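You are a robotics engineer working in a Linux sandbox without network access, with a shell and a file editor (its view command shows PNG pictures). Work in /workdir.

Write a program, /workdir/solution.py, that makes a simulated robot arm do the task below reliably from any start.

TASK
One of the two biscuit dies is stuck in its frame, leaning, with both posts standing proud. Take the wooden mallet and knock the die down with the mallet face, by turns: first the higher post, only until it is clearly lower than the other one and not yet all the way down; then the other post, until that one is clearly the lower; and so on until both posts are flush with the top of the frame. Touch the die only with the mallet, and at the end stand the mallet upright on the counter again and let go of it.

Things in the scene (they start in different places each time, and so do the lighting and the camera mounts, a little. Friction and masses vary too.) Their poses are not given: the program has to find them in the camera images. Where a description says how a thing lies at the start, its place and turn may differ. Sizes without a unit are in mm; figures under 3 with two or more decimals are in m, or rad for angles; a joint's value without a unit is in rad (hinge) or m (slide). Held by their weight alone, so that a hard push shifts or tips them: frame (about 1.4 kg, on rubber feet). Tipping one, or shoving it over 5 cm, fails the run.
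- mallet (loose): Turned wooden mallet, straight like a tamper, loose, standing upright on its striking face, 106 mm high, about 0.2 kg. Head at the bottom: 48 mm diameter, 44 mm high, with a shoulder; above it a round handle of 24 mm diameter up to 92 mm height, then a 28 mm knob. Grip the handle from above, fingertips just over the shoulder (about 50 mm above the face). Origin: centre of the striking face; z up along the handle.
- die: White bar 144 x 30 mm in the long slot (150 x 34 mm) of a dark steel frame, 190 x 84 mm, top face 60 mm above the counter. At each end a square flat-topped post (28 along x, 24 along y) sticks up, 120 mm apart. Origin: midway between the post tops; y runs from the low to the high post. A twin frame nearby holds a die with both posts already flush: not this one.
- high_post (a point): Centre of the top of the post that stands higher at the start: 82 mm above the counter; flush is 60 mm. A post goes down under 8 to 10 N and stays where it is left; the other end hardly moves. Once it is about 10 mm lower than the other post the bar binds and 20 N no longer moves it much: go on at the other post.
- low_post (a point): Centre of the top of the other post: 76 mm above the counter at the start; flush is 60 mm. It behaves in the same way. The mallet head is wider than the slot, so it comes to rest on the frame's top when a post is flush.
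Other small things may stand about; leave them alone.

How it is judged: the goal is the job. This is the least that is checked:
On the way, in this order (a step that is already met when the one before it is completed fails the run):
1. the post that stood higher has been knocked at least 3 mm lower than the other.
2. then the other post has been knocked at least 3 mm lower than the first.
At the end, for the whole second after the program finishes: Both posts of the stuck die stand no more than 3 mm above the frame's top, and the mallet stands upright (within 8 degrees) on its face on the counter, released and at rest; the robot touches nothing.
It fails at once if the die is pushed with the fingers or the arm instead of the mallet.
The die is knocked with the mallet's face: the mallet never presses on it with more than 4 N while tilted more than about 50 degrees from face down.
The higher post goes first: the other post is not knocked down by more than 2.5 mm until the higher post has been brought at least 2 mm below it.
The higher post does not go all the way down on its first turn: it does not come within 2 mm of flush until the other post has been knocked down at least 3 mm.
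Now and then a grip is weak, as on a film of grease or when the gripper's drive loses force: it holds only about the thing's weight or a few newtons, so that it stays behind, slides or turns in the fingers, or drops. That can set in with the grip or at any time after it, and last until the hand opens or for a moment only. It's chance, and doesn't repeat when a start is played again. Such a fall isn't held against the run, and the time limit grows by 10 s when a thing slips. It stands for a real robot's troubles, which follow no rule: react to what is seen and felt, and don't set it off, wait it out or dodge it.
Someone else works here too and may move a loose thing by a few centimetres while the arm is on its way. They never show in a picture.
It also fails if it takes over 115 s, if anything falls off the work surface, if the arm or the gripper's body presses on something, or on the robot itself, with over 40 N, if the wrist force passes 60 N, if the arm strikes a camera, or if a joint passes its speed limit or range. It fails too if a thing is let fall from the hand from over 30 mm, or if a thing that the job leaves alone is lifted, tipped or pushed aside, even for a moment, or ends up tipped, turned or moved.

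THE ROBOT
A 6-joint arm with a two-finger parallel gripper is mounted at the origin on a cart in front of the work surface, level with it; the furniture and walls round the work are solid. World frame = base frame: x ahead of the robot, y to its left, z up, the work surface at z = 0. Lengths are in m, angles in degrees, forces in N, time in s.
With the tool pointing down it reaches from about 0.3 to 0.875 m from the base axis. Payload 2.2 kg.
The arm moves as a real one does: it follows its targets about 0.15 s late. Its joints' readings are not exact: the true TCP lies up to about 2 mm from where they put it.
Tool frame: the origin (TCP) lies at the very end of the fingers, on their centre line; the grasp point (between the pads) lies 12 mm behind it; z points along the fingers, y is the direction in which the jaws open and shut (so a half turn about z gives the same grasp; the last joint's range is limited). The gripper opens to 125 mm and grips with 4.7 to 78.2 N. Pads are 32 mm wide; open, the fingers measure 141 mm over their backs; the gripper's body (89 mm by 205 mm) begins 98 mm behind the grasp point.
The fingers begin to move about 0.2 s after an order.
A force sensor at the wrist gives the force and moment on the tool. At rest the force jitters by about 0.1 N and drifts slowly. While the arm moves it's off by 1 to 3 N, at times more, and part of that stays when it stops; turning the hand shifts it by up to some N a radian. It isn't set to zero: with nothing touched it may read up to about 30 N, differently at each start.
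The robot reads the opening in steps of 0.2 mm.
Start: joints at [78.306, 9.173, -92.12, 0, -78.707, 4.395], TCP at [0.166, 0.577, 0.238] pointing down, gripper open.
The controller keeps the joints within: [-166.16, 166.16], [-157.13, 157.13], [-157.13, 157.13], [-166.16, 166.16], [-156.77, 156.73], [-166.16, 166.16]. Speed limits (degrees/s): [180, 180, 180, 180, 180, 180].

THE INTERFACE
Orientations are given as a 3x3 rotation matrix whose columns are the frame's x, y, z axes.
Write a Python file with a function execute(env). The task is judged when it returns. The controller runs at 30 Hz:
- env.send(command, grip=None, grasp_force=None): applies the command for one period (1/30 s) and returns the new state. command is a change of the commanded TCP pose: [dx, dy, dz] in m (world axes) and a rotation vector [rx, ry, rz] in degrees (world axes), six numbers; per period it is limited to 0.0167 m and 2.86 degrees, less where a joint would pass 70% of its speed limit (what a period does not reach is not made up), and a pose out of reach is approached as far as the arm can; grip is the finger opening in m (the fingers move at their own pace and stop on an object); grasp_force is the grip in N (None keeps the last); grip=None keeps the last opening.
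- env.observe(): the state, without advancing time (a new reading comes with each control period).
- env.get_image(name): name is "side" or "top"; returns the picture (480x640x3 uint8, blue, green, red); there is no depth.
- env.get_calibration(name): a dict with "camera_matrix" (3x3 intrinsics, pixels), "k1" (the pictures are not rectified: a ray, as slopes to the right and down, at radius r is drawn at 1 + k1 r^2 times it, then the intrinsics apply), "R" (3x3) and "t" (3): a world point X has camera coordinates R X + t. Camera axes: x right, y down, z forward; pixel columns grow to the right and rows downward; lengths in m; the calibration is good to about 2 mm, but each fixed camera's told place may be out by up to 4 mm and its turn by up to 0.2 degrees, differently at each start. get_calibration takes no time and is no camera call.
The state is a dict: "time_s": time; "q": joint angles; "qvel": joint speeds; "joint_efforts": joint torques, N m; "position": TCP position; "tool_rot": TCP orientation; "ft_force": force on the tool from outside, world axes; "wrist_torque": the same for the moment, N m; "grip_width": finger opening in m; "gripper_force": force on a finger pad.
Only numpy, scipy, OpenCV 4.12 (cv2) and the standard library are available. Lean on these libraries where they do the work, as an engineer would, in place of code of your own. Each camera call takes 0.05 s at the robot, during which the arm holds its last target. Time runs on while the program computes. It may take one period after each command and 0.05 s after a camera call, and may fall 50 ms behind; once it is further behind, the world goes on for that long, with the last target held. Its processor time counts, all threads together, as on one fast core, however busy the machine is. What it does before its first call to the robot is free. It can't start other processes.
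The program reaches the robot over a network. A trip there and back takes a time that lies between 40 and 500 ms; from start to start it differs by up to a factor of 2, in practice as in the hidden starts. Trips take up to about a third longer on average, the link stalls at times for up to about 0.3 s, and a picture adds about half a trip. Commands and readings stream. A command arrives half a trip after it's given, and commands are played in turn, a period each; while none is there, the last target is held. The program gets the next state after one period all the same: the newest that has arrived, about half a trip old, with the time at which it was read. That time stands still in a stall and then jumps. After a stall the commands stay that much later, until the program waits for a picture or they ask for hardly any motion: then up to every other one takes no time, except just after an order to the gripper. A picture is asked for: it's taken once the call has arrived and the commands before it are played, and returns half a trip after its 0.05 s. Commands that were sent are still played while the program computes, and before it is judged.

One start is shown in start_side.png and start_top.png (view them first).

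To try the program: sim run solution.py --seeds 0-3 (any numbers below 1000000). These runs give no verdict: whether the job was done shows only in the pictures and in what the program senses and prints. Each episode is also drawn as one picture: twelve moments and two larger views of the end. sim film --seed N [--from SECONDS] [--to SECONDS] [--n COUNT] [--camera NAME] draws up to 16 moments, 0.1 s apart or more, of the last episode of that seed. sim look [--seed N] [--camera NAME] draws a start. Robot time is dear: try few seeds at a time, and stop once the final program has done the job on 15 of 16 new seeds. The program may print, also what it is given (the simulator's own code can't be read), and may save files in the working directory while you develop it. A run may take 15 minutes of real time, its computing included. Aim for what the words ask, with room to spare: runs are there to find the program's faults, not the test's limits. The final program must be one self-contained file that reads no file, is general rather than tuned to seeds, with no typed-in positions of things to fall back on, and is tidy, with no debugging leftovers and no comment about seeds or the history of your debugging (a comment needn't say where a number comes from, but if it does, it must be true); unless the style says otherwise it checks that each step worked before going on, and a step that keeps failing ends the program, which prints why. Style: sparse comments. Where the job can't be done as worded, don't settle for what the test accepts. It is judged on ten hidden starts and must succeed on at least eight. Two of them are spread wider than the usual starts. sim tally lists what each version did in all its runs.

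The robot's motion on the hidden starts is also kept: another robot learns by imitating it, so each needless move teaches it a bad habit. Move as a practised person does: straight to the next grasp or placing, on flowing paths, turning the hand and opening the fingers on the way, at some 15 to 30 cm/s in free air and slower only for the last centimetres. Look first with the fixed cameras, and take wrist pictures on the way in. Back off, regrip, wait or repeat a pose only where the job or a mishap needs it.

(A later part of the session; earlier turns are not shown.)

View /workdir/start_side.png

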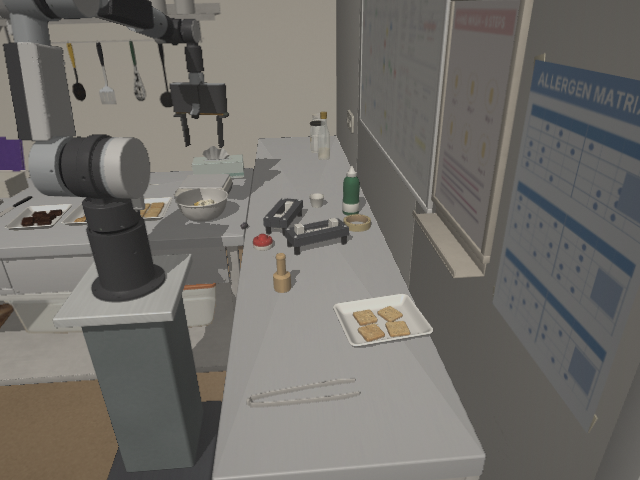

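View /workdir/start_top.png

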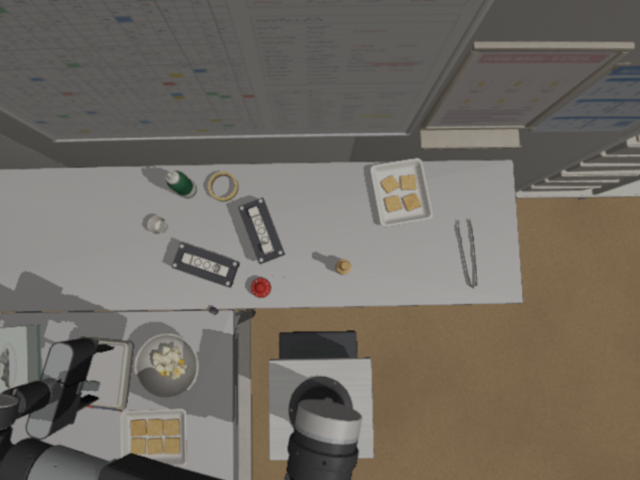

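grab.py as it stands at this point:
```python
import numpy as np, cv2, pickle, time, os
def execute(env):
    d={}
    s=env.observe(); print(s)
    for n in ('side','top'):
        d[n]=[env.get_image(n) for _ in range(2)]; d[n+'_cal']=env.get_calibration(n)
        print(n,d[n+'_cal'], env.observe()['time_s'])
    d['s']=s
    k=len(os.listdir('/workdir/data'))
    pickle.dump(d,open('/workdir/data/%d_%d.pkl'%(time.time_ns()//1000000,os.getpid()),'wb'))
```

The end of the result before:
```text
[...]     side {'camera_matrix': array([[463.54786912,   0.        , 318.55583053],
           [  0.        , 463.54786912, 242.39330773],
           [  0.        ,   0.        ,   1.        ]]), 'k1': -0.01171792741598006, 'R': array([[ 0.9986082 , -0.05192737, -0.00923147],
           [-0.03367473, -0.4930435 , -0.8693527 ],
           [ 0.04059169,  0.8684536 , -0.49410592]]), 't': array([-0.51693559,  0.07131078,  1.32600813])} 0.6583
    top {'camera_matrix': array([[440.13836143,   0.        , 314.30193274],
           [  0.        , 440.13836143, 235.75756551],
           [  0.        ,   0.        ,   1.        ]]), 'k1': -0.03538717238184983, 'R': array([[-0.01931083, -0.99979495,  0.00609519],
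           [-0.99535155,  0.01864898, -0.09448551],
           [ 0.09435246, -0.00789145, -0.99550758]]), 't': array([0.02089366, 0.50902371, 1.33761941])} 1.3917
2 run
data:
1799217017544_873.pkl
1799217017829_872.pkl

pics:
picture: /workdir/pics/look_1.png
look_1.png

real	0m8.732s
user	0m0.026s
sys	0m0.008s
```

```bash
cd /workdir; rm data/*; cat > grab.py <<'E'
import numpy as np, cv2, pickle, time, os
def execute(env):
    d={}
    s=env.observe()
    for n in ('side','top'):
        d[n]=[env.get_image(n) for _ in range(2)]; d[n+'_cal']=env.get_calibration(n)
    d['s']=s
    tag='%.4f'%d['top_cal']['t'][0]
    print(tag)
    pickle.dump(d,open('/workdir/data/%s.pkl'%tag,'wb'))
E
sim run grab.py --seeds 0-11 > g.log; python3 - <<'E'
import re,os
t=open('g.log').read()
for m in re.finditer(r'seed (\d+):.*?printed:\s+(\S+)',t,re.S):
    os.rename('data/%s.pkl'%m[2],'data/s%s.pkl'%m[1])
import pickle,cv2,numpy as np
T=[];S=[]
for i in range(12):
    d=pickle.load(open(f'data/s{i}.pkl','rb'))
    T.append(d['top'][0][120:340,100:540]);S.append(d['side'][0][130:380,190:470])
cv2.imwrite('pics/T.png',np.vstack([np.hstack(T[i:i+3]) for i in range(0,12,3)]))
cv2.imwrite('pics/S.png',np.vstack([np.hstack(S[i:i+4]) for i in range(0,12,4)]))
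print(np.abs(d['top'][0].astype(int)-d['top'][1]).mean())
E
```

View /workdir/pics/T.png

View /workdir/pics/S.png

```text
Traceback (most recent call last):
  File "<stdin>", line 4, in <module>
FileNotFoundError: [Errno 2] No such file or directory: 'data/0.0254.pkl' -> 'data/s5.pkl'
```

```text
The path /workdir/pics/T.png does not exist. Please provide a valid path.
```

```text
The path /workdir/pics/S.png does not exist. Please provide a valid path.
```

```bash
cd /workdir; cat g.log | grep -v peaks; ls data
```

```text
seed 0: ran (3.05 s)
  printed:
    0.0290
seed 1: ran (2.8 s)
  printed:
    0.0209
seed 2: ran (2.63 s)
  printed:
    0.0340
seed 3: ran (3.13 s)
  printed:
    0.0266
seed 4: ran (2.53 s)
  printed:
    0.0254
seed 5: ran (2.66 s)
  printed:
    0.0254
seed 6: ran (2.82 s)
  printed:
    -0.0022
seed 7: ran (2.38 s)
  printed:
    0.0028
seed 8: ran (2.63 s)
  printed:
    0.0235
seed 9: ran (2.48 s)
  printed:
    0.0287
seed 10: ran (3.12 s)
  printed:
    0.0118
seed 11: ran (2.35 s)
  printed:
    0.0157
12 run
-0.0022.pkl
0.0028.pkl
0.0118.pkl
0.0157.pkl
0.0235.pkl
0.0287.pkl
s0.pkl
s1.pkl
s2.pkl
s3.pkl
s4.pkl
```

```bash
cd /workdir; python3 - <<'E'
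import re,os
t=open('g.log').read()
for m in re.finditer(r'seed (\d+):.*?printed:\s+(\S+)',t,re.S):
    if os.path.exists('data/%s.pkl'%m[2]): os.rename('data/%s.pkl'%m[2],'data/s%s.pkl'%m[1])
import pickle,cv2,numpy as np,glob
T=[];S=[]
for i in [0,1,2,3,4,4,6,7,8,9,10,11]:
    d=pickle.load(open(f'data/s{i}.pkl','rb'))
    T.append(d['top'][0][120:340,100:540]);S.append(d['side'][0][130:380,190:470])
cv2.imwrite('pics/T.png',np.vstack([np.hstack(T[i:i+3]) for i in range(0,12,3)]))
cv2.imwrite('pics/S.png',np.vstack([np.hstack(S[i:i+4]) for i in range(0,12,4)]))
print(np.abs(d['top'][0].astype(int)-d['top'][1]).mean())
E
```

View /workdir/pics/T.png

View /workdir/pics/S.png

```text
0.5221516927083333
```

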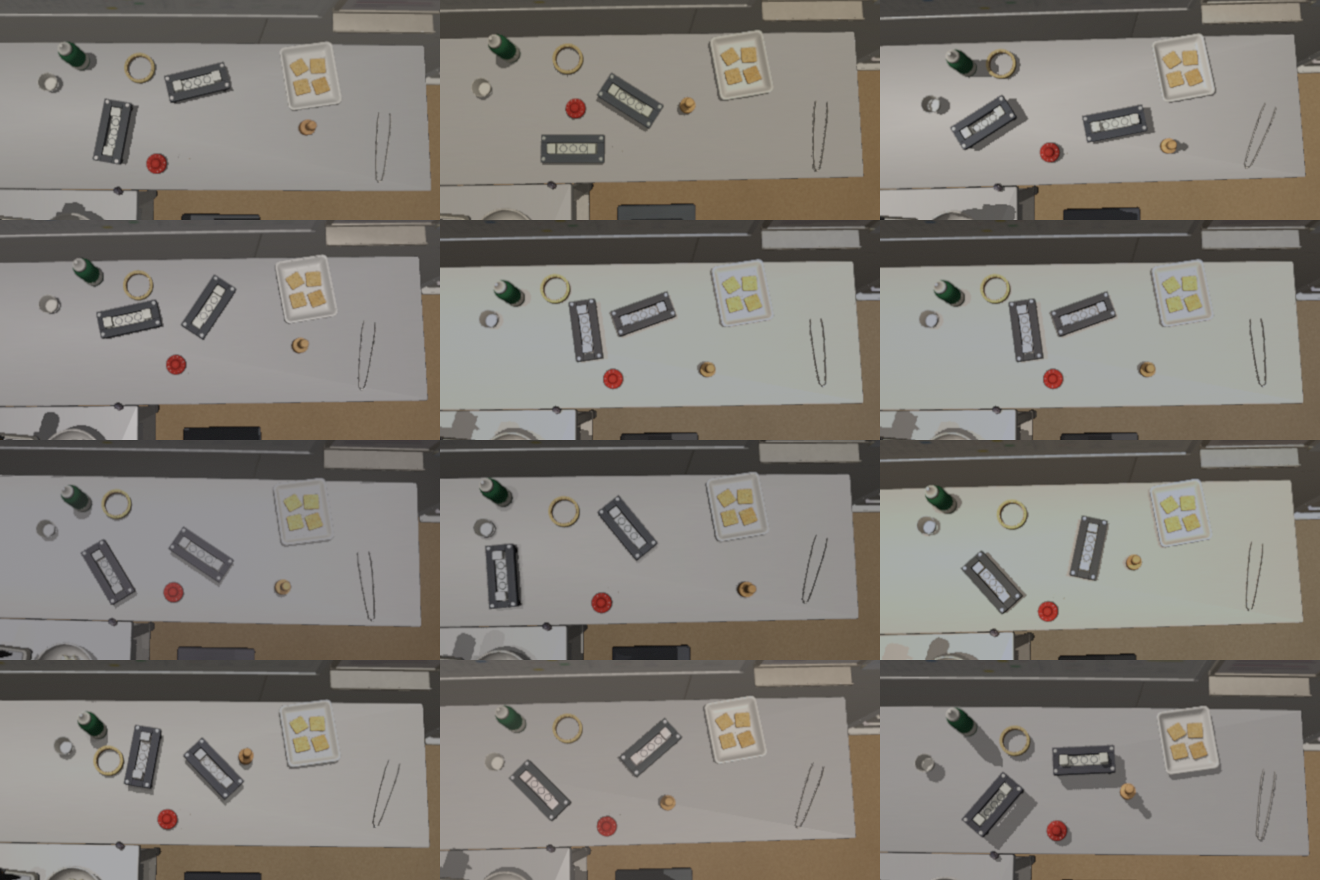

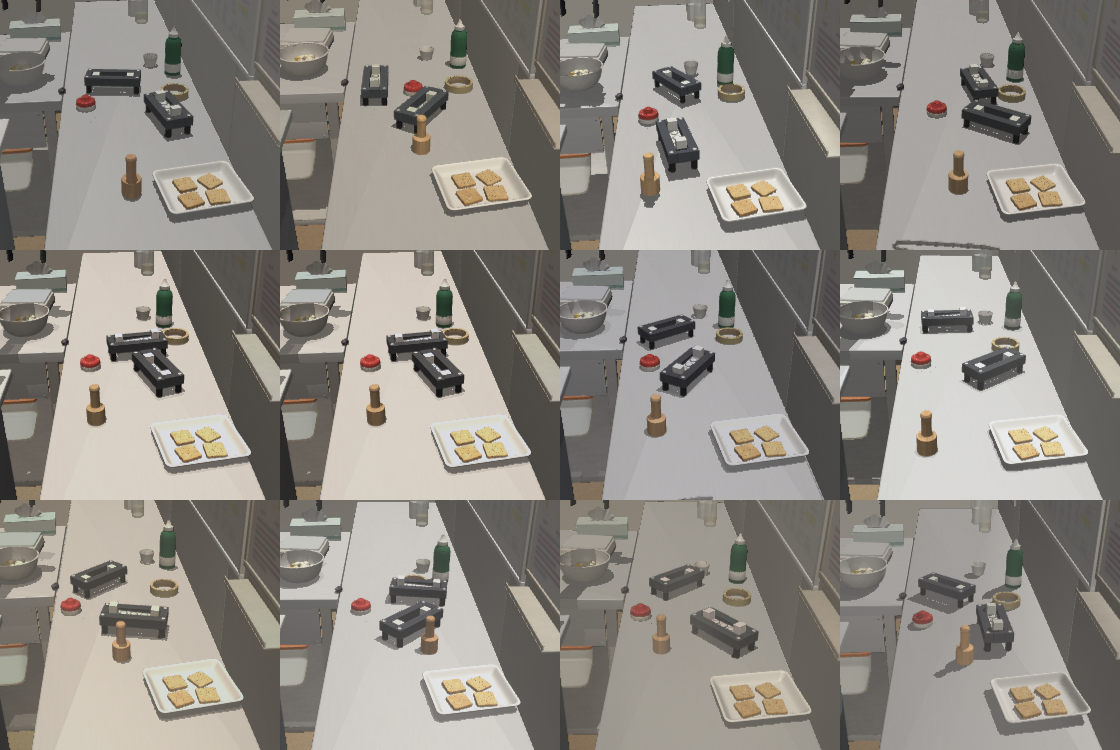

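```bash
cd /workdir; cat > zoom.py <<'E'
import pickle,cv2,numpy as np
rows=[]
for i,(a,b) in {0:((280,190),(330,225)),4:((265,220),(345,235)),9:((275,220),(325,235))}.items():
    d=pickle.load(open(f'data/s{i}.pkl','rb'))
    t=d['top'][0][a[1]-50:a[1]+50,a[0]-90:a[0]+60]; s=d['side'][0][b[1]-50:b[1]+50,b[0]-75:b[0]+75]
    rows.append(cv2.resize(np.hstack([t,s]),None,fx=5,fy=5,interpolation=cv2.INTER_NEAREST))
cv2.imwrite('pics/Z.png',np.vstack(rows))
E
python3 zoom.py
```

View /workdir/pics/Z.png

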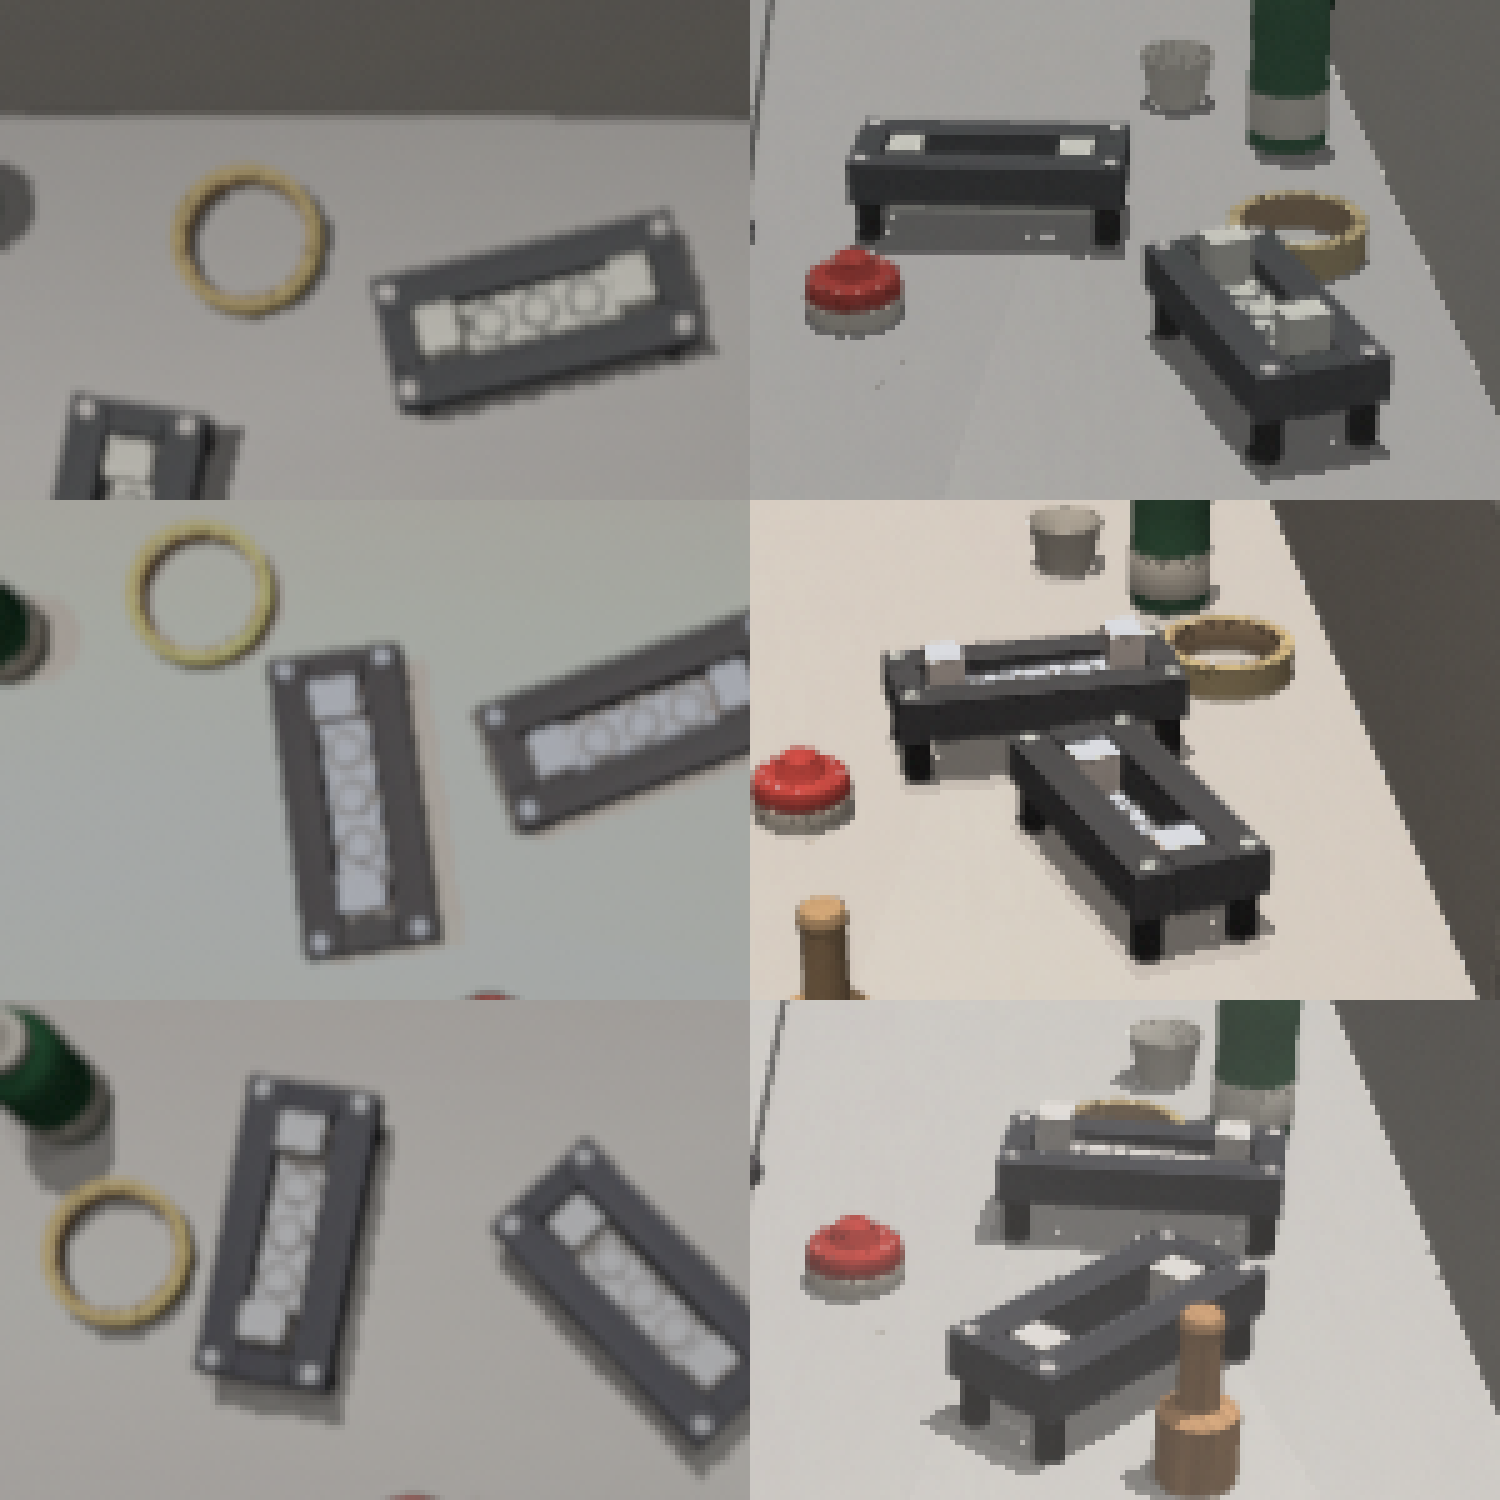

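```bash
cd /workdir; cat > p1.py <<'E'
import pickle,cv2,numpy as np,time
from scipy import ndimage, optimize
SE=[0,1,2,3,4,6,7,8,9,10,11]
def proj(c,X):
    P=X@c['R'].T+c['t']; s=P[...,:2]/P[...,2:]
    s=s*(1+c['k1']*(s**2).sum(-1,keepdims=True)); K=c['camera_matrix']
    return s*[K[0,0],K[1,1]]+K[:2,2]
def rect(img,c,xs,ys,z):
    X,Y=np.meshgrid(xs,ys,indexing='ij'); uv=proj(c,np.dstack([X,Y,np.full_like(X,z)])).astype(np.float32)
    return cv2.remap(img,uv,None,cv2.INTER_LINEAR)
def templ(a,res=0.004):
    g=np.arange(-28,29)*res; X,Y=np.meshgrid(g,g,indexing='ij')
    u=np.abs(X*np.cos(a)+Y*np.sin(a)); v=np.abs(-X*np.sin(a)+Y*np.cos(a))
    box=lambda l,w: np.clip((l-u)/res+.5,0,1)*np.clip((w-v)/res+.5,0,1)
    bar=box(.072,.015); rim=box(.095,.042)-bar; out=box(.105,.052)-box(.095,.042)
    return (.5*bar/bar.sum()+.5*out/out.sum()-rim/rim.sum()).astype(np.float32)
if __name__=='__main__':
  acc=[]
  for i in SE:
    d=pickle.load(open(f'data/s{i}.pkl','rb')); c=d['top_cal']
    g=np.log(cv2.cvtColor(d['top'][0],cv2.COLOR_BGR2GRAY).astype(np.float32)+10)
    xs=np.arange(.2,.95,.004); ys=np.arange(-.6,.75,.004)
    R=rect(g,c,xs,ys,.06); A=np.radians(np.arange(0,180,5))
    S=np.array([cv2.matchTemplate(R,templ(a),cv2.TM_CCOEFF_NORMED) for a in A])
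    o=[]
    for k in range(3):
        a,p,q=np.unravel_index(S.argmax(),S.shape); o.append((xs[p+28],ys[q+28],A[a],S[a,p,q])); S[:,max(0,p-18):p+19,max(0,q-18):q+19]=-1
    print(i,np.round(o,3).tolist(), np.round(-d['side_cal']['R'].T@d['side_cal']['t'],3), np.round(-c['R'].T@c['t'],3))
    for x,y,a,_ in o[:2]:
        U,V=np.meshgrid(np.arange(-120,121)*.001,np.arange(-60,61)*.001)
        def samp(p):
            X=np.dstack([p[0]+U*np.cos(p[2])-V*np.sin(p[2]),p[1]+U*np.sin(p[2])+V*np.cos(p[2]),U*0+.06])
            return cv2.remap(g,proj(c,X).astype(np.float32),None,cv2.INTER_CUBIC)
        def cost(p):
            s=samp(p*[.001,.001,.01]+[x,y,a]); m=(abs(U)<.09)&(abs(V)<.038)&(abs(V)>.022)
            return ((s-s[::-1])**2+(s-s[:,::-1])**2)[m].mean()
        p=optimize.minimize(cost,[0,0,0],method='Nelder-Mead',options=dict(initial_simplex=np.vstack([np.zeros(3),2*np.eye(3)]),xatol=.05)).x
        acc.append(samp(p*[.001,.001,.01]+[x,y,a]))
  M=np.exp(np.mean(acc,0)); cv2.imwrite('pics/Z.png',cv2.resize(M*1.3,None,fx=5,fy=5))
  for s in [(slice(80,100),slice(190,212))]:
    w=np.clip(M[s]-M[s].min()-15,0,None); print(np.array(ndimage.center_of_mass(w))+[80-60,190-120], w.sum()/w.max())
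E
python3 p1.py
```

View /workdir/pics/Z.png

```text
0 [[0.64, 0.084, 1.833, 0.547], [0.488, 0.336, 2.967, 0.485], [0.576, 0.552, 2.88, 0.267]] [ 0.447 -1.148  0.689] [0.379 0.033 1.382]
1 [[0.412, 0.26, 1.571, 0.596], [0.552, 0.084, 0.96, 0.585], [0.588, -0.26, 1.658, 0.33]] [ 0.465 -1.143  0.712] [0.381 0.022 1.38 ]
2 [[0.496, -0.044, 1.745, 0.579], [0.508, 0.36, 2.094, 0.424], [0.596, -0.28, 1.658, 0.358]] [ 0.469 -1.15   0.707] [0.365 0.015 1.406]
3 [[0.608, 0.036, 2.531, 0.727], [0.572, 0.284, 1.745, 0.602], [0.56, 0.36, 1.745, 0.295]] [ 0.447 -1.153  0.703] [0.381 0.015 1.402]
4 [[0.596, 0.052, 1.92, 0.644], [0.552, 0.228, 0.175, 0.604], [0.628, 0.24, 0.175, 0.311]] [ 0.477 -1.153  0.697] [0.356 0.021 1.406]
6 [[0.46, 0.336, 0.611, 0.586], [0.52, 0.052, 0.96, 0.565], [0.592, -0.272, 1.745, 0.303]] [ 0.451 -1.155  0.712] [0.365 0.002 1.406]
7 [[0.6, 0.076, 0.698, 0.645], [0.46, 0.448, 0.087, 0.406], [0.596, -0.264, 1.658, 0.291]] [ 0.45  -1.169  0.682] [0.383 0.032 1.376]
8 [[0.556, 0.028, 2.88, 0.625], [0.46, 0.324, 0.698, 0.574], [0.632, 0.008, 2.88, 0.296]] [ 0.476 -1.139  0.705] [0.355 0.028 1.396]
9 [[0.552, 0.04, 0.785, 0.542], [0.588, 0.256, 2.967, 0.489], [0.592, -0.272, 1.658, 0.394]] [ 0.466 -1.169  0.697] [0.353 0.015 1.402]
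10 [[0.612, 0.008, 2.269, 0.703], [0.488, 0.352, 0.785, 0.701], [0.596, -0.26, 1.658, 0.262]] [ 0.462 -1.13   0.688] [0.369 0.018 1.41 ]
11 [[0.588, 0.056, 1.658, 0.57], [0.452, 0.324, 2.443, 0.53], [0.576, -0.28, 1.745, 0.514]] [ 0.452 -1.151  0.692] [0.358 0.02  1.377]
[31.03337433 85.95328284] 79.41343
[ WARN:0@2.996] global loadsave.cpp:1063 imwrite_ Unsupported depth image for selected encoder is fallbacked to CV_8U.
```

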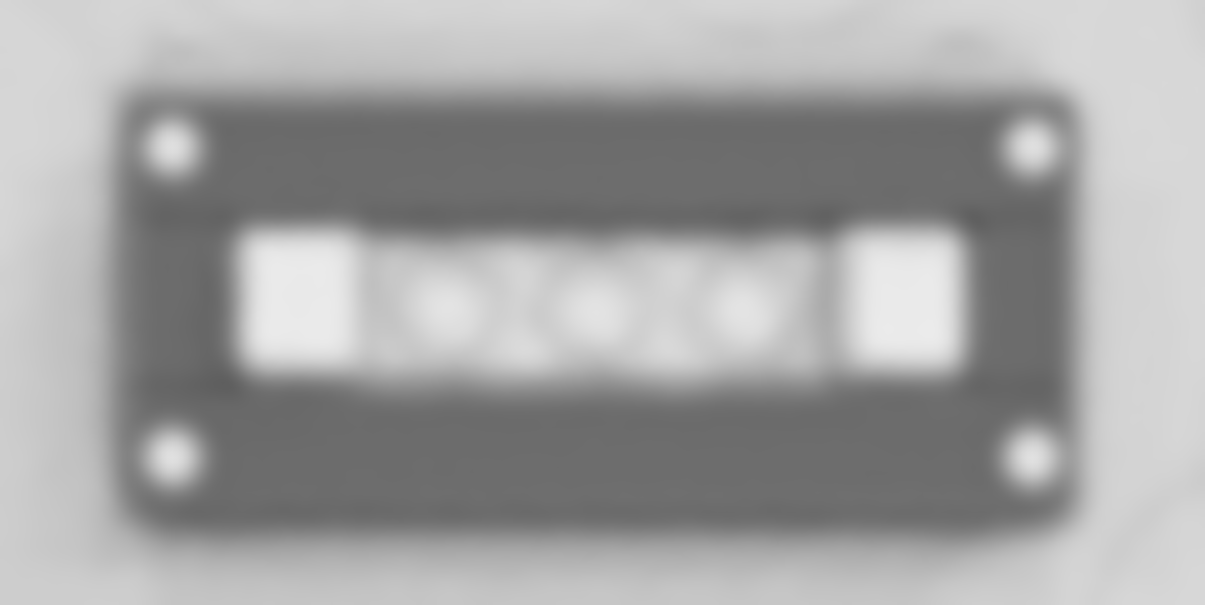

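```bash
cd /workdir; cat > vis.py <<'E'
import cv2
import numpy as np
from scipy import optimize
from scipy.spatial.transform import Rotation

cv2.setNumThreads(1)

UP = np.array([0.0, 0.0, 1.0])
FLUSH, LOW, HIGH = 0.060, 0.076, 0.082
POST_OFFSET = 0.060
SCREWS = [(u, v) for u in (-0.086, 0.086) for v in (-0.031, 0.031)]
MALLET_PARTS = [(0.0, 0.044, 0.024), (0.044, 0.092, 0.012), (0.092, 0.106, 0.014)]  # from, to, radius
SEARCH_X, SEARCH_Y = (0.20, 0.95), (-0.65, 0.75)
SUB = 4  # sub-pixels per pixel in rendered models
BODY_BOTTOM=0.030; POST_LEN=0.024


class Failure(Exception):
    pass


def turn_z(angle):
    return Rotation.from_rotvec([0, 0, angle]).as_matrix()


def unit(v):
    return v / np.linalg.norm(v)


class View:
    """One picture with its calibration."""

    def __init__(self, image, calibration):
        self.image = image
        self.K, self.k1 = np.asarray(calibration["camera_matrix"]), calibration["k1"]
        self.R, self.t = np.asarray(calibration["R"]), np.asarray(calibration["t"])
        self.eye = -self.R.T @ self.t
        self.light = np.log(image.max(axis=2).astype(np.float32) + 10)
        blue, green, red = cv2.split(image.astype(np.float32) + 4)
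        warm, hue = (red - blue) / red, (green - blue) / np.maximum(red - blue, 1)
        self.wood = np.clip((warm - 0.16) / 0.2, 0, 1) * np.clip((0.45 - abs(hue - 0.52)) / 0.2, 0, 1)

    def project(self, points):
        p = np.asarray(points) @ self.R.T + self.t
        s = p[..., :2] / p[..., 2:]
        s = s * (1 + self.k1 * (s * s).sum(-1, keepdims=True))
        return s * self.K.diagonal()[:2] + self.K[:2, 2]

    def sample(self, channel, points):
        pixels = self.project(points).astype(np.float32)
        return cv2.remap(channel, pixels, None, cv2.INTER_LINEAR, borderMode=cv2.BORDER_REPLICATE)


def grid(xs, ys, z):
    x, y = np.meshgrid(xs, ys, indexing="ij")
    return np.dstack([x, y, np.full_like(x, z)])


def triangulate(sightings, guess):
    """The point at the guess's height that best fits the (view, pixel) pairs."""
    def error(xy):
        return np.concatenate([view.project([*xy, guess[2]]) - pixel for view, pixel in sightings])
    return np.append(optimize.least_squares(error, guess[:2]).x, guess[2])


class Frame:
    def __init__(self, centre, yaw):
        self.centre, self.yaw = np.array([centre[0], centre[1], 0.0]), yaw

    def to_world(self, points):
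        return np.asarray(points) @ turn_z(self.yaw).T + self.centre

    def post(self, index):
        return self.to_world([(2 * index - 1) * POST_OFFSET, 0, 0])

    def distance(self, points):
        local = np.abs((np.asarray(points) - self.centre) @ turn_z(self.yaw))[..., :2]
        return np.linalg.norm(np.maximum(local - [0.095, 0.042], 0), axis=-1)


def frame_pattern(points, edge=0.005):
    """Brightness of a frame seen from above, at points in its own coordinates."""
    u, v = np.abs(points[..., 0]), np.abs(points[..., 1])

    def inside(depth):
        return np.clip(depth / edge + 0.5, 0, 1)
    bar = inside(0.072 - u) * inside(0.0145 - v)
    screws = inside(0.005 - np.hypot(u - SCREWS[-1][0], v - SCREWS[-1][1]))
    return (1 - inside(0.096 - u) * inside(0.043 - v) + bar + screws).astype(np.float32)


def correlation(a, b):
    a, b = a - a.mean(), b - b.mean()
    return float((a * b).sum() / (np.sqrt((a * a).sum() * (b * b).sum()) + 1e-9))


def simplex_search(cost, steps, tolerance=0.05):
    """Minimises cost(offset) round zero; steps are the scales of the offset's parts."""
    n, steps = len(steps), np.asarray(steps)
    options = dict(initial_simplex=np.vstack([np.zeros(n), np.eye(n)]), xatol=tolerance, fatol=1.0)
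    best = optimize.minimize(lambda p: cost(p * steps), np.zeros(n), method="Nelder-Mead", options=options)
    return best.x * steps, best.fun


def find_frames(top):
    cell, half = 0.005, 21
    xs, ys = np.arange(*SEARCH_X, cell), np.arange(*SEARCH_Y, cell)
    plan = top.sample(top.light, grid(xs, ys, FLUSH))
    patch = grid(*[np.arange(-half, half + 1) * cell] * 2, 0.0)
    yaws = np.radians(np.arange(0, 180, 6))
    scores = []
    for yaw in yaws:
        local = patch @ turn_z(yaw)
        near = (abs(local[..., 0]) < 0.103) & (abs(local[..., 1]) < 0.052)
        pattern = frame_pattern(local)
        scores.append(cv2.matchTemplate(plan, (pattern - pattern[near].mean()) * near, cv2.TM_CCORR))
    scores = np.array(scores)

    face = grid(np.linspace(-0.094, 0.094, 95), np.linspace(-0.040, 0.040, 41), FLUSH)
    rim = (abs(face[..., 0]) > 0.079) | (abs(face[..., 1]) > 0.021)
    pattern = frame_pattern(face)
    found = []
    for _ in range(4):
        k, i, j = np.unravel_index(scores.argmax(), scores.shape)
        scores[:, max(i - 14, 0):i + 15, max(j - 14, 0):j + 15] = -np.inf
        pose = np.array([xs[i + half], ys[j + half], yaws[k]])
        for used in (np.ones_like(rim), rim):
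            def cost(offset):
                x, y, yaw = pose + offset
                return -correlation(top.sample(top.light, Frame((x, y), yaw).to_world(face))[used], pattern[used])
            offset, value = simplex_search(cost, [0.002, 0.002, 0.02])
            pose = pose + offset
        found.append((-value, Frame(pose[:2], pose[2])))
    found.sort(key=lambda f: -f[0])
    return found


class Canvas:
    """A label picture of a window of a view, finer than its pixels."""

    def __init__(self, view, points, margin):
        pixels = view.project(points).reshape(-1, 2)
        self.view = view
        self.origin = np.floor(pixels.min(0)).astype(int) - margin
        self.size = np.ceil(pixels.max(0)).astype(int) + margin - self.origin
        self.labels = np.zeros(self.size[::-1] * SUB, np.uint8)

    def fill(self, points, label):
        pixels = (self.view.project(points) - self.origin) * SUB
        cv2.fillConvexPoly(self.labels, cv2.convexHull(np.int32(np.round(pixels * 16))), label, cv2.LINE_8, 4)

    def box(self, frame, low, high, label):
        """Paints the faces towards the camera with label, label + 1 and (top) label + 2."""
        corners = np.array([[x, y, z] for x in (low[0], high[0]) for y in (low[1], high[1]) for z in (low[2], high[2])])
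        eye = (self.view.eye - frame.centre) @ turn_z(frame.yaw)
        for axis in range(3):
            if not low[axis] <= eye[axis] <= high[axis]:
                side = low[axis] if eye[axis] < low[axis] else high[axis]
                self.fill(frame.to_world(corners[corners[:, axis] == side]), label + axis)

    def pixels(self, channel, shift):
        """Labels and picture values with the model moved by shift, in sub-pixels."""
        whole = -(-np.asarray(shift) // SUB)
        u, v = whole * SUB - shift
        centre = self.origin + whole + (self.size - 1) / 2
        return self.labels[v::SUB, u::SUB], cv2.getRectSubPix(channel, tuple(map(int, self.size)), tuple(centre))


def disc(centre, axis, radius):
    a = unit(np.cross(axis, [0.6, 0.8, 0.3]))
    angles = np.linspace(0, 2 * np.pi, 16, endpoint=False)[:, None]
    return centre + radius * (np.cos(angles) * a + np.sin(angles) * np.cross(axis, a))


def mallet_hulls(face, axis, grow=0.0):
    return [np.vstack([disc(face + axis * h, axis, radius + grow) for h in (start - grow, end + grow)])
            for start, end, radius in MALLET_PARTS]


SURROUND, BODY, SLOT, BAR, SCREW, POST = 1, 2, 5, 6, 9, 10


def draw_frame(view, frame, heights, blockers):
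    hull = frame.to_world([[u, v, z] for u in (-0.102, 0.102) for v in (-0.049, 0.049) for z in (0.045, 0.066)])
    posts = [(2 * i - 1) * POST_OFFSET for i in (0, 1)]
    above = frame.to_world([[u + a, v, z] for u in posts for a in (-0.016, 0.016) for v in (-0.018, 0.018) for z in (FLUSH, 0.088)])
    canvas = Canvas(view, np.vstack([hull, above]), 2)
    canvas.fill(hull, SURROUND)
    for part in np.split(above, 2):
        canvas.fill(part, SURROUND)
    canvas.box(frame, (-0.095, -0.042, BODY_BOTTOM), (0.095, 0.042, FLUSH), BODY)
    for u, v in SCREWS:
        canvas.fill(disc(frame.to_world([u, v, FLUSH + 0.001]), UP, 0.0045), SCREW)
    canvas.fill(frame.to_world([[u, v, FLUSH] for u in (-0.075, 0.075) for v in (-0.017, 0.017)]), SLOT)
    outside = canvas.labels != SLOT
    plain = canvas.labels.copy()
    canvas.fill(frame.to_world([[1.2 * u, v, h - POST_LEN] for u, h in zip(posts, heights) for v in (-0.015, 0.015)]), BAR)
    order = sorted((0, 1), key=lambda i: -np.linalg.norm(frame.post(i) - view.eye))
    for i in order:
        canvas.box(frame, (posts[i] - 0.012, -0.014, heights[i] - POST_LEN), (posts[i] + 0.012, 0.014, heights[i]), POST)
    canvas.labels[outside] = plain[outside]
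    for i in order:
        if heights[i] > FLUSH:
            canvas.box(frame, (posts[i] - 0.012, -0.014, FLUSH), (posts[i] + 0.012, 0.014, heights[i]), POST)
    for points in blockers:
        canvas.fill(points, 0)
    return canvas


def misfit(canvas, shift):
    """How badly one brightness per label explains the picture."""
    labels, values = canvas.pixels(canvas.view.light, shift)
    used = labels > 0
    labels, values = labels[used], values[used]
    weights = np.ones_like(values)
    for _ in range(3):
        means = np.bincount(labels, weights * values) / (np.bincount(labels, weights) + 1e-6)
        error = values - means[labels]
        weights = 1 / (1 + (error / 0.15) ** 2)
    return 1 - weights.mean()


def best_shift(canvas, around, reach, step):
    shifts = [np.add(around, (u, v)) for u in range(-reach, reach + 1, step) for v in range(-reach, reach + 1, step)]
    costs = [misfit(canvas, s) for s in shifts]
    return shifts[int(np.argmin(costs))], min(costs)
E
cat > t1.py <<'E'
from vis import *
import pickle,time
SE=[0,1,2,3,4,6,7,8,9,10,11]
tiles=[]
for i in SE:
    d=pickle.load(open(f'data/s{i}.pkl','rb')); t0=time.time()
    top,side=[View(d[n][0],d[n+'_cal']) for n in ('top','side')]
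    F=find_frames(top); t1=time.time()
    print(i,[round(f[0],2) for f in F],round(t1-t0,2))
    for _,f in F[:2]:
        t1=time.time()
        c=draw_frame(side,f,(.07,.07),[]); c.labels[(c.labels>=POST)|(c.labels==BAR)|(c.labels==SLOT)]=0
        s,_=best_shift(c,(0,0),20,4)
        res=[]
        for h in [(FLUSH,FLUSH),(HIGH,LOW),(LOW,HIGH)]:
            c=draw_frame(side,f,h,[]); s2,e=best_shift(c,s,4,2); s2,e=best_shift(c,s2,1,1); res.append((e,s2,c))
        print('   ',f.centre.round(4),s,[(round(e,3),s2.tolist()) for e,s2,_ in res],round(time.time()-t1,2))
        e,s2,c=min(res,key=lambda r:r[0]); L,V=c.pixels(side.light,s2)
        V=cv2.resize(np.exp(V).clip(0,255).astype(np.uint8),None,fx=5,fy=5,interpolation=0); L=cv2.resize(np.ascontiguousarray(L),None,fx=5,fy=5,interpolation=0)
        V=cv2.cvtColor(V,cv2.COLOR_GRAY2BGR); V[(L!=np.roll(L,1,0))|(L!=np.roll(L,1,1))]=(0,0,255)
        T=np.zeros((280,420,3),np.uint8); V=V[:280,:420]; T[:V.shape[0],:V.shape[1]]=V; tiles.append(T)
cv2.imwrite('pics/Z.png',np.vstack([np.hstack(tiles[i:i+4]) for i in range(0,20,4)]))
E
python3 t1.py
```

View /workdir/pics/Z.png

```text
0 [np.float64(0.81), np.float64(0.81), np.float64(0.13), np.float64(0.01)] 0.18
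    [0.6431 0.0856 0.    ] [-4  0] [(np.float64(0.236), [-7, -1]), (np.float64(0.193), [-6, 0]), (np.float64(0.226), [-7, -1])] 0.03
    [0.4902 0.3416 0.    ] [-4  0] [(np.float64(0.125), [-6, 0]), (np.float64(0.174), [-4, 0]), (np.float64(0.172), [-6, 0])] 0.02
1 [np.float64(0.84), np.float64(0.79), np.float64(0.23), np.float64(0.22)] 0.16
    [0.4127 0.2593 0.    ] [8 4] [(np.float64(0.155), [8, 5]), (np.float64(0.122), [9, 4]), (np.float64(0.143), [9, 4])] 0.02
    [0.5551 0.085  0.    ] [12  4] [(np.float64(0.225), [10, 6]), (np.float64(0.32), [11, 6]), (np.float64(0.335), [11, 6])] 0.02
2 [np.float64(0.76), np.float64(0.71), np.float64(0.22), np.float64(0.01)] 0.19
    [ 0.4964 -0.0431  0.    ] [-4 -4] [(np.float64(0.226), [-4, -5]), (np.float64(0.196), [-4, -4]), (np.float64(0.229), [-3, -5])] 0.03
    [0.5124 0.3649 0.    ] [-4 -4] [(np.float64(0.177), [-6, -4]), (np.float64(0.244), [-6, -4]), (np.float64(0.264), [-6, -4])] 0.02
3 [np.float64(0.83), np.float64(0.76), np.float64(0.76), np.float64(0.76)] 0.18
    [0.6101 0.0372 0.    ] [4 4] [(np.float64(0.201), [3, 3]), (np.float64(0.254), [3, 3]), (np.float64(0.237), [3, 3])] 0.03
    [0.5759 0.2857 0.    ] [4 4] [(np.float64(0.243), [3, 3]), (np.float64(0.23), [3, 4]), (np.float64(0.197), [3, 4])] 0.03
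4 [np.float64(0.8), np.float64(0.77), np.float64(0.25), np.float64(0.23)] 0.17
    [0.5517 0.2293 0.    ] [-4 -4] [(np.float64(0.286), [-4, -4]), (np.float64(0.254), [-2, -3]), (np.float64(0.233), [-2, -3])] 0.02
    [0.5992 0.0502 0.    ] [0 0] [(np.float64(0.313), [-1, -2]), (np.float64(0.399), [0, -1]), (np.float64(0.377), [-3, -3])] 0.03
6 [np.float64(0.81), np.float64(0.75), np.float64(0.23), np.float64(0.21)] 0.17
    [0.5209 0.0517 0.    ] [ 4 -4] [(np.float64(0.232), [6, -4]), (np.float64(0.207), [6, -4]), (np.float64(0.183), [5, -3])] 0.03
    [0.4617 0.3389 0.    ] [4 0] [(np.float64(0.179), [4, -1]), (np.float64(0.241), [6, -2]), (np.float64(0.245), [6, -2])] 0.02
7 [np.float64(0.83), np.float64(0.75), np.float64(0.22), np.float64(0.2)] 0.19
    [0.603  0.0775 0.    ] [-4  0] [(np.float64(0.161), [-5, 1]), (np.float64(0.216), [-5, 1]), (np.float64(0.227), [-5, 1])] 0.03
    [0.4613 0.4553 0.    ] [-4  0] [(np.float64(0.224), [-5, 1]), (np.float64(0.213), [-5, 1]), (np.float64(0.202), [-4, 1])] 0.02
8 [np.float64(0.82), np.float64(0.78), np.float64(-0.02), np.float64(-0.04)] 0.15
    [0.5574 0.0265 0.    ] [4 4] [(np.float64(0.235), [4, 4]), (np.float64(0.182), [4, 4]), (np.float64(0.167), [4, 4])] 0.03
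    [0.4606 0.3263 0.    ] [4 4] [(np.float64(0.114), [4, 4]), (np.float64(0.178), [4, 4]), (np.float64(0.186), [4, 4])] 0.02
9 [np.float64(0.78), np.float64(0.75), np.float64(0.01), np.float64(-0.02)] 0.17
    [0.5523 0.0383 0.    ] [-12   0] [(np.float64(0.251), [-12, 0]), (np.float64(0.308), [-13, 0]), (np.float64(0.291), [-12, 0])] 0.03
    [0.5885 0.2592 0.    ] [-12   0] [(np.float64(0.28), [-12, -2]), (np.float64(0.26), [-12, -1]), (np.float64(0.254), [-12, -1])] 0.03
10 [np.float64(0.86), np.float64(0.81), np.float64(0.25), np.float64(0.22)] 0.22
    [0.6128 0.0074 0.    ] [-4 -4] [(np.float64(0.217), [-2, -4]), (np.float64(0.15), [-2, -4]), (np.float64(0.18), [-2, -4])] 0.03
    [0.4888 0.3534 0.    ] [-4 -4] [(np.float64(0.121), [-3, -4]), (np.float64(0.186), [-4, -4]), (np.float64(0.192), [-4, -4])] 0.02
11 [np.float64(0.77), np.float64(0.71), np.float64(0.24), np.float64(-0.04)] 0.19
    [0.453  0.3275 0.    ] [ 4 -4] [(np.float64(0.106), [4, -4]), (np.float64(0.167), [4, -4]), (np.float64(0.17), [4, -4])] 0.02
    [0.5904 0.0544 0.    ] [ 8 -4] [(np.float64(0.223), [8, -6]), (np.float64(0.187), [8, -6]), (np.float64(0.213), [7, -7])] 0.03
```

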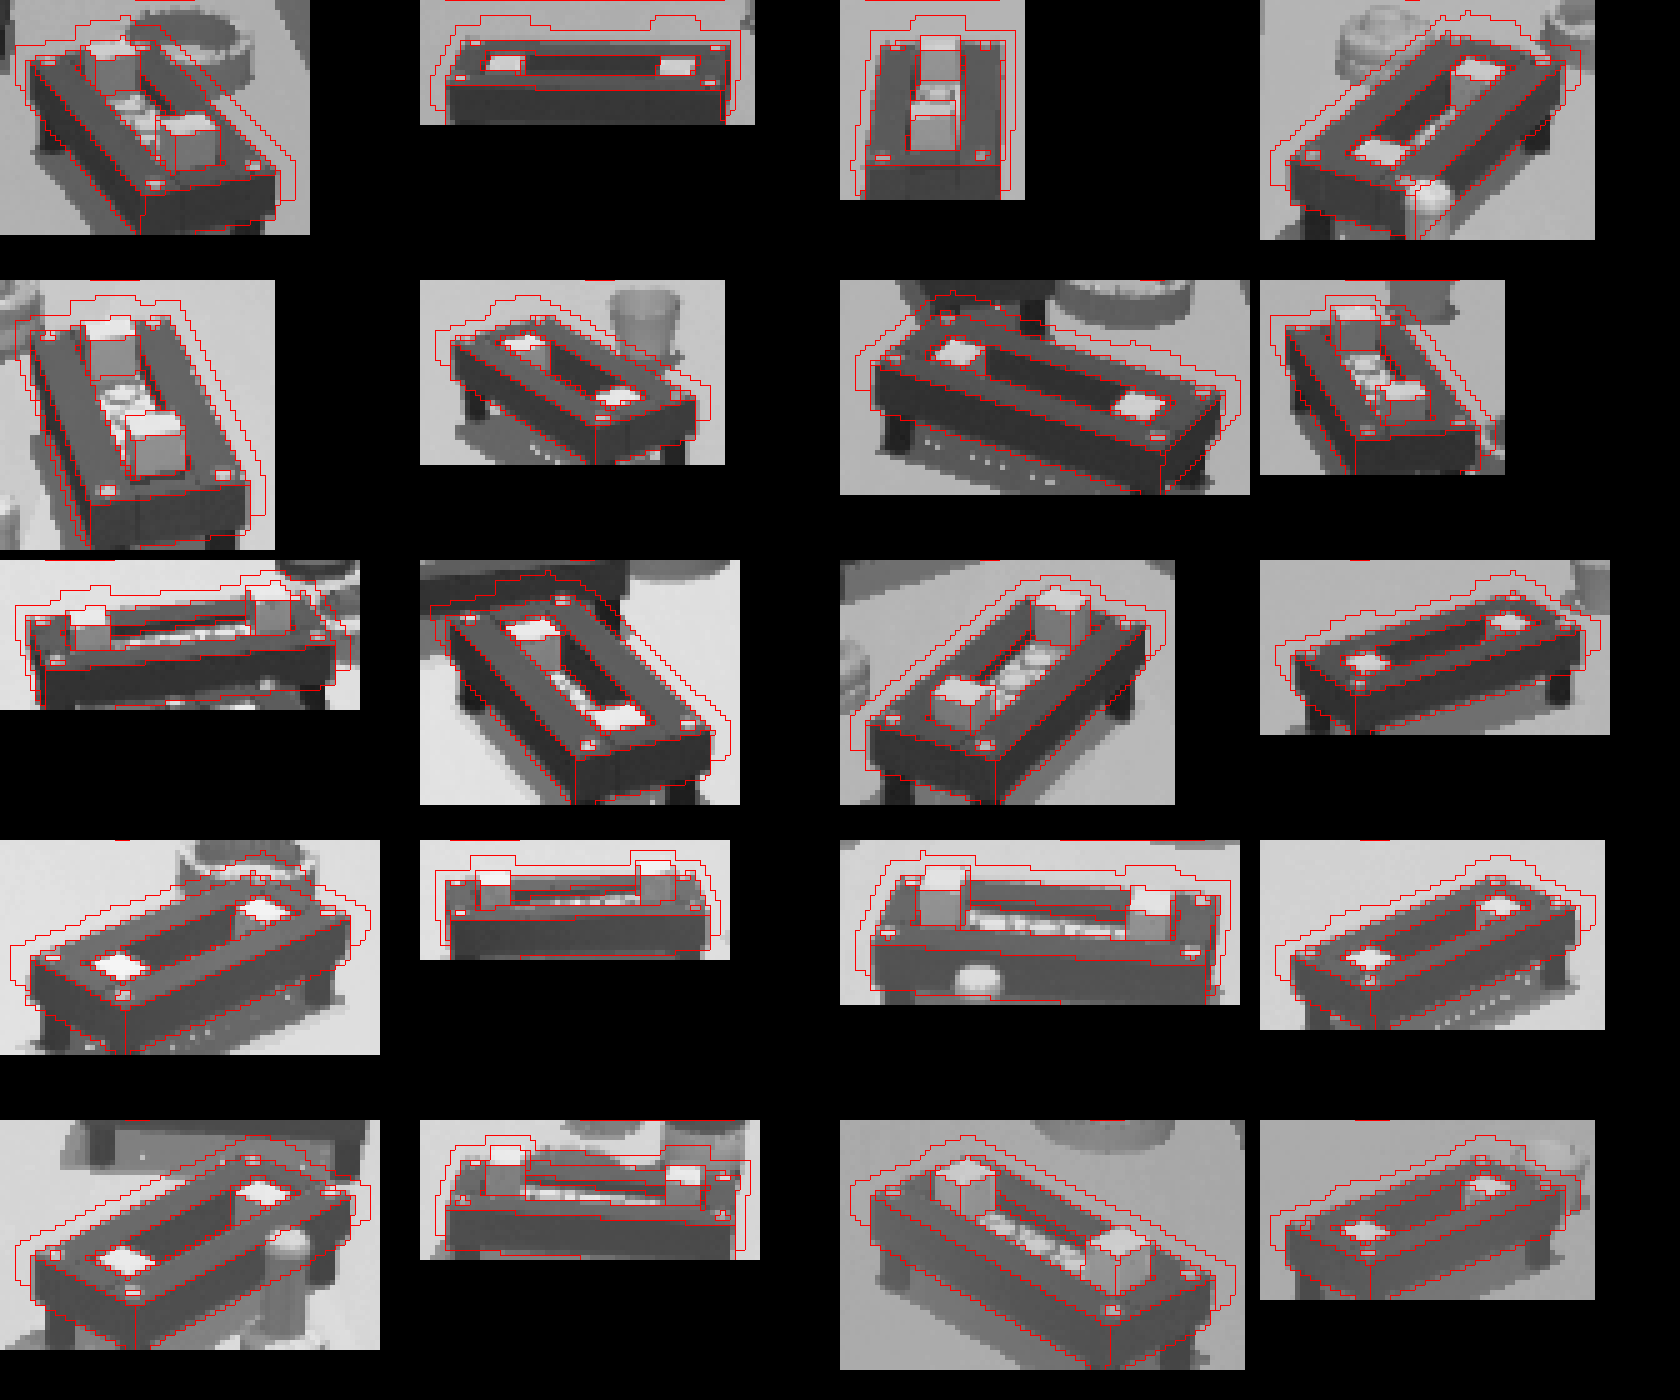

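```bash
cd /workdir; cat >> vis.py <<'E'


def silhouette_contrast(view, face, axis):
    """Wood colour inside the mallet's outline less that just outside it."""
    outer = mallet_hulls(face, axis, 0.007)
    canvas = Canvas(view, np.vstack(outer), 1)
    for label, hulls in ((1, outer), (2, mallet_hulls(face, axis))):
        for hull in hulls:
            canvas.fill(hull, label)
    size = tuple(map(int, canvas.size + 1))
    wood = cv2.getRectSubPix(view.wood, size, tuple(canvas.origin + canvas.size / 2))
    sub = np.float32([[SUB, 0, 0], [0, SUB, 0]])
    wood = cv2.warpAffine(wood, sub, canvas.labels.shape[::-1])
    return float(wood[canvas.labels == 2].mean() - wood[canvas.labels == 1].mean())
E
cat > t2.py <<'E'
import vis
from vis import *
import pickle,time
SE=[0,1,2,3,4,6,7,8,9,10,11]
D=[];tiles=[]
for i in SE:
    d=pickle.load(open(f'data/s{i}.pkl','rb'))
    top,side=[View(d[n][0],d[n+'_cal']) for n in ('top','side')]
    tiles.append(np.hstack([top.wood[120:340,100:540],side.wood[140:360,190:470]]))
    for _,f in find_frames(top)[:2]:
        c=draw_frame(side,f,(.07,.07),[]); c.labels[(c.labels>=POST)|(c.labels==BAR)|(c.labels==SLOT)]=0
        s,_=best_shift(c,(0,0),20,4); res=[]
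        for h in [(FLUSH,FLUSH),(HIGH,LOW),(LOW,HIGH)]:
            c=draw_frame(side,f,h,[]); s2,e=best_shift(c,s,4,2); s2,e=best_shift(c,s2,1,1); res.append((e,s2,h))
        e,s2,h=min(res,key=lambda r:r[0]); D.append((i,side,f,h,s2))
cv2.imwrite('pics/Z.png',(np.vstack([np.hstack(tiles[i:i+2]) for i in range(0,10,2)])*255).astype(np.uint8))
def tot(): return np.mean([best_shift(draw_frame(v,f,h,[]),s,1,1)[1] for _,v,f,h,s in D])
for n,vals in (('POST_LEN',np.arange(.018,.032,.002)),('BODY_BOTTOM',np.arange(.024,.036,.002))):
    r=[]
    for x in vals: setattr(vis,n,x); r.append(tot())
    print(n,vals,np.round(r,4)); setattr(vis,n,vals[np.argmin(r)])
for i,v,f,h,s in D:
    hs=np.arange(.056,.088,.001); o=[]
    for k in (0,1):
        cs=[]
        for x in hs:
            hh=list(h);hh[k]=x; cs.append(misfit(draw_frame(v,f,hh,[]),s))
        o.append(hs[np.argmin(cs)])
    print(i,h,np.round(o,3))
E
python3 t2.py
```

View /workdir/pics/Z.png

```text
POST_LEN [0.018 0.02  0.022 0.024 0.026 0.028 0.03  0.032] [0.1905 0.1899 0.188  0.1844 0.1813 0.1801 0.1805 0.1826]
BODY_BOTTOM [0.024 0.026 0.028 0.03  0.032 0.034] [0.2082 0.1994 0.1905 0.1801 0.1697 0.1638]
0 (0.082, 0.076) [0.082 0.076]
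0 (0.06, 0.06) [0.06  0.059]
1 (0.082, 0.076) [0.082 0.076]
1 (0.06, 0.06) [0.06 0.06]
2 (0.082, 0.076) [0.083 0.075]
2 (0.06, 0.06) [0.059 0.06 ]
3 (0.06, 0.06) [0.06 0.06]
3 (0.076, 0.082) [0.076 0.081]
4 (0.076, 0.082) [0.078 0.083]
4 (0.06, 0.06) [0.061 0.061]
6 (0.076, 0.082) [0.076 0.081]
6 (0.06, 0.06) [0.06 0.06]
7 (0.06, 0.06) [0.059 0.06 ]
7 (0.076, 0.082) [0.076 0.082]
8 (0.076, 0.082) [0.076 0.081]
8 (0.06, 0.06) [0.059 0.06 ]
9 (0.06, 0.06) [0.06 0.06]
9 (0.076, 0.082) [0.079 0.081]
10 (0.082, 0.076) [0.081 0.076]
10 (0.06, 0.06) [0.06  0.059]
11 (0.06, 0.06) [0.059 0.059]
11 (0.082, 0.076) [0.081 0.075]
```

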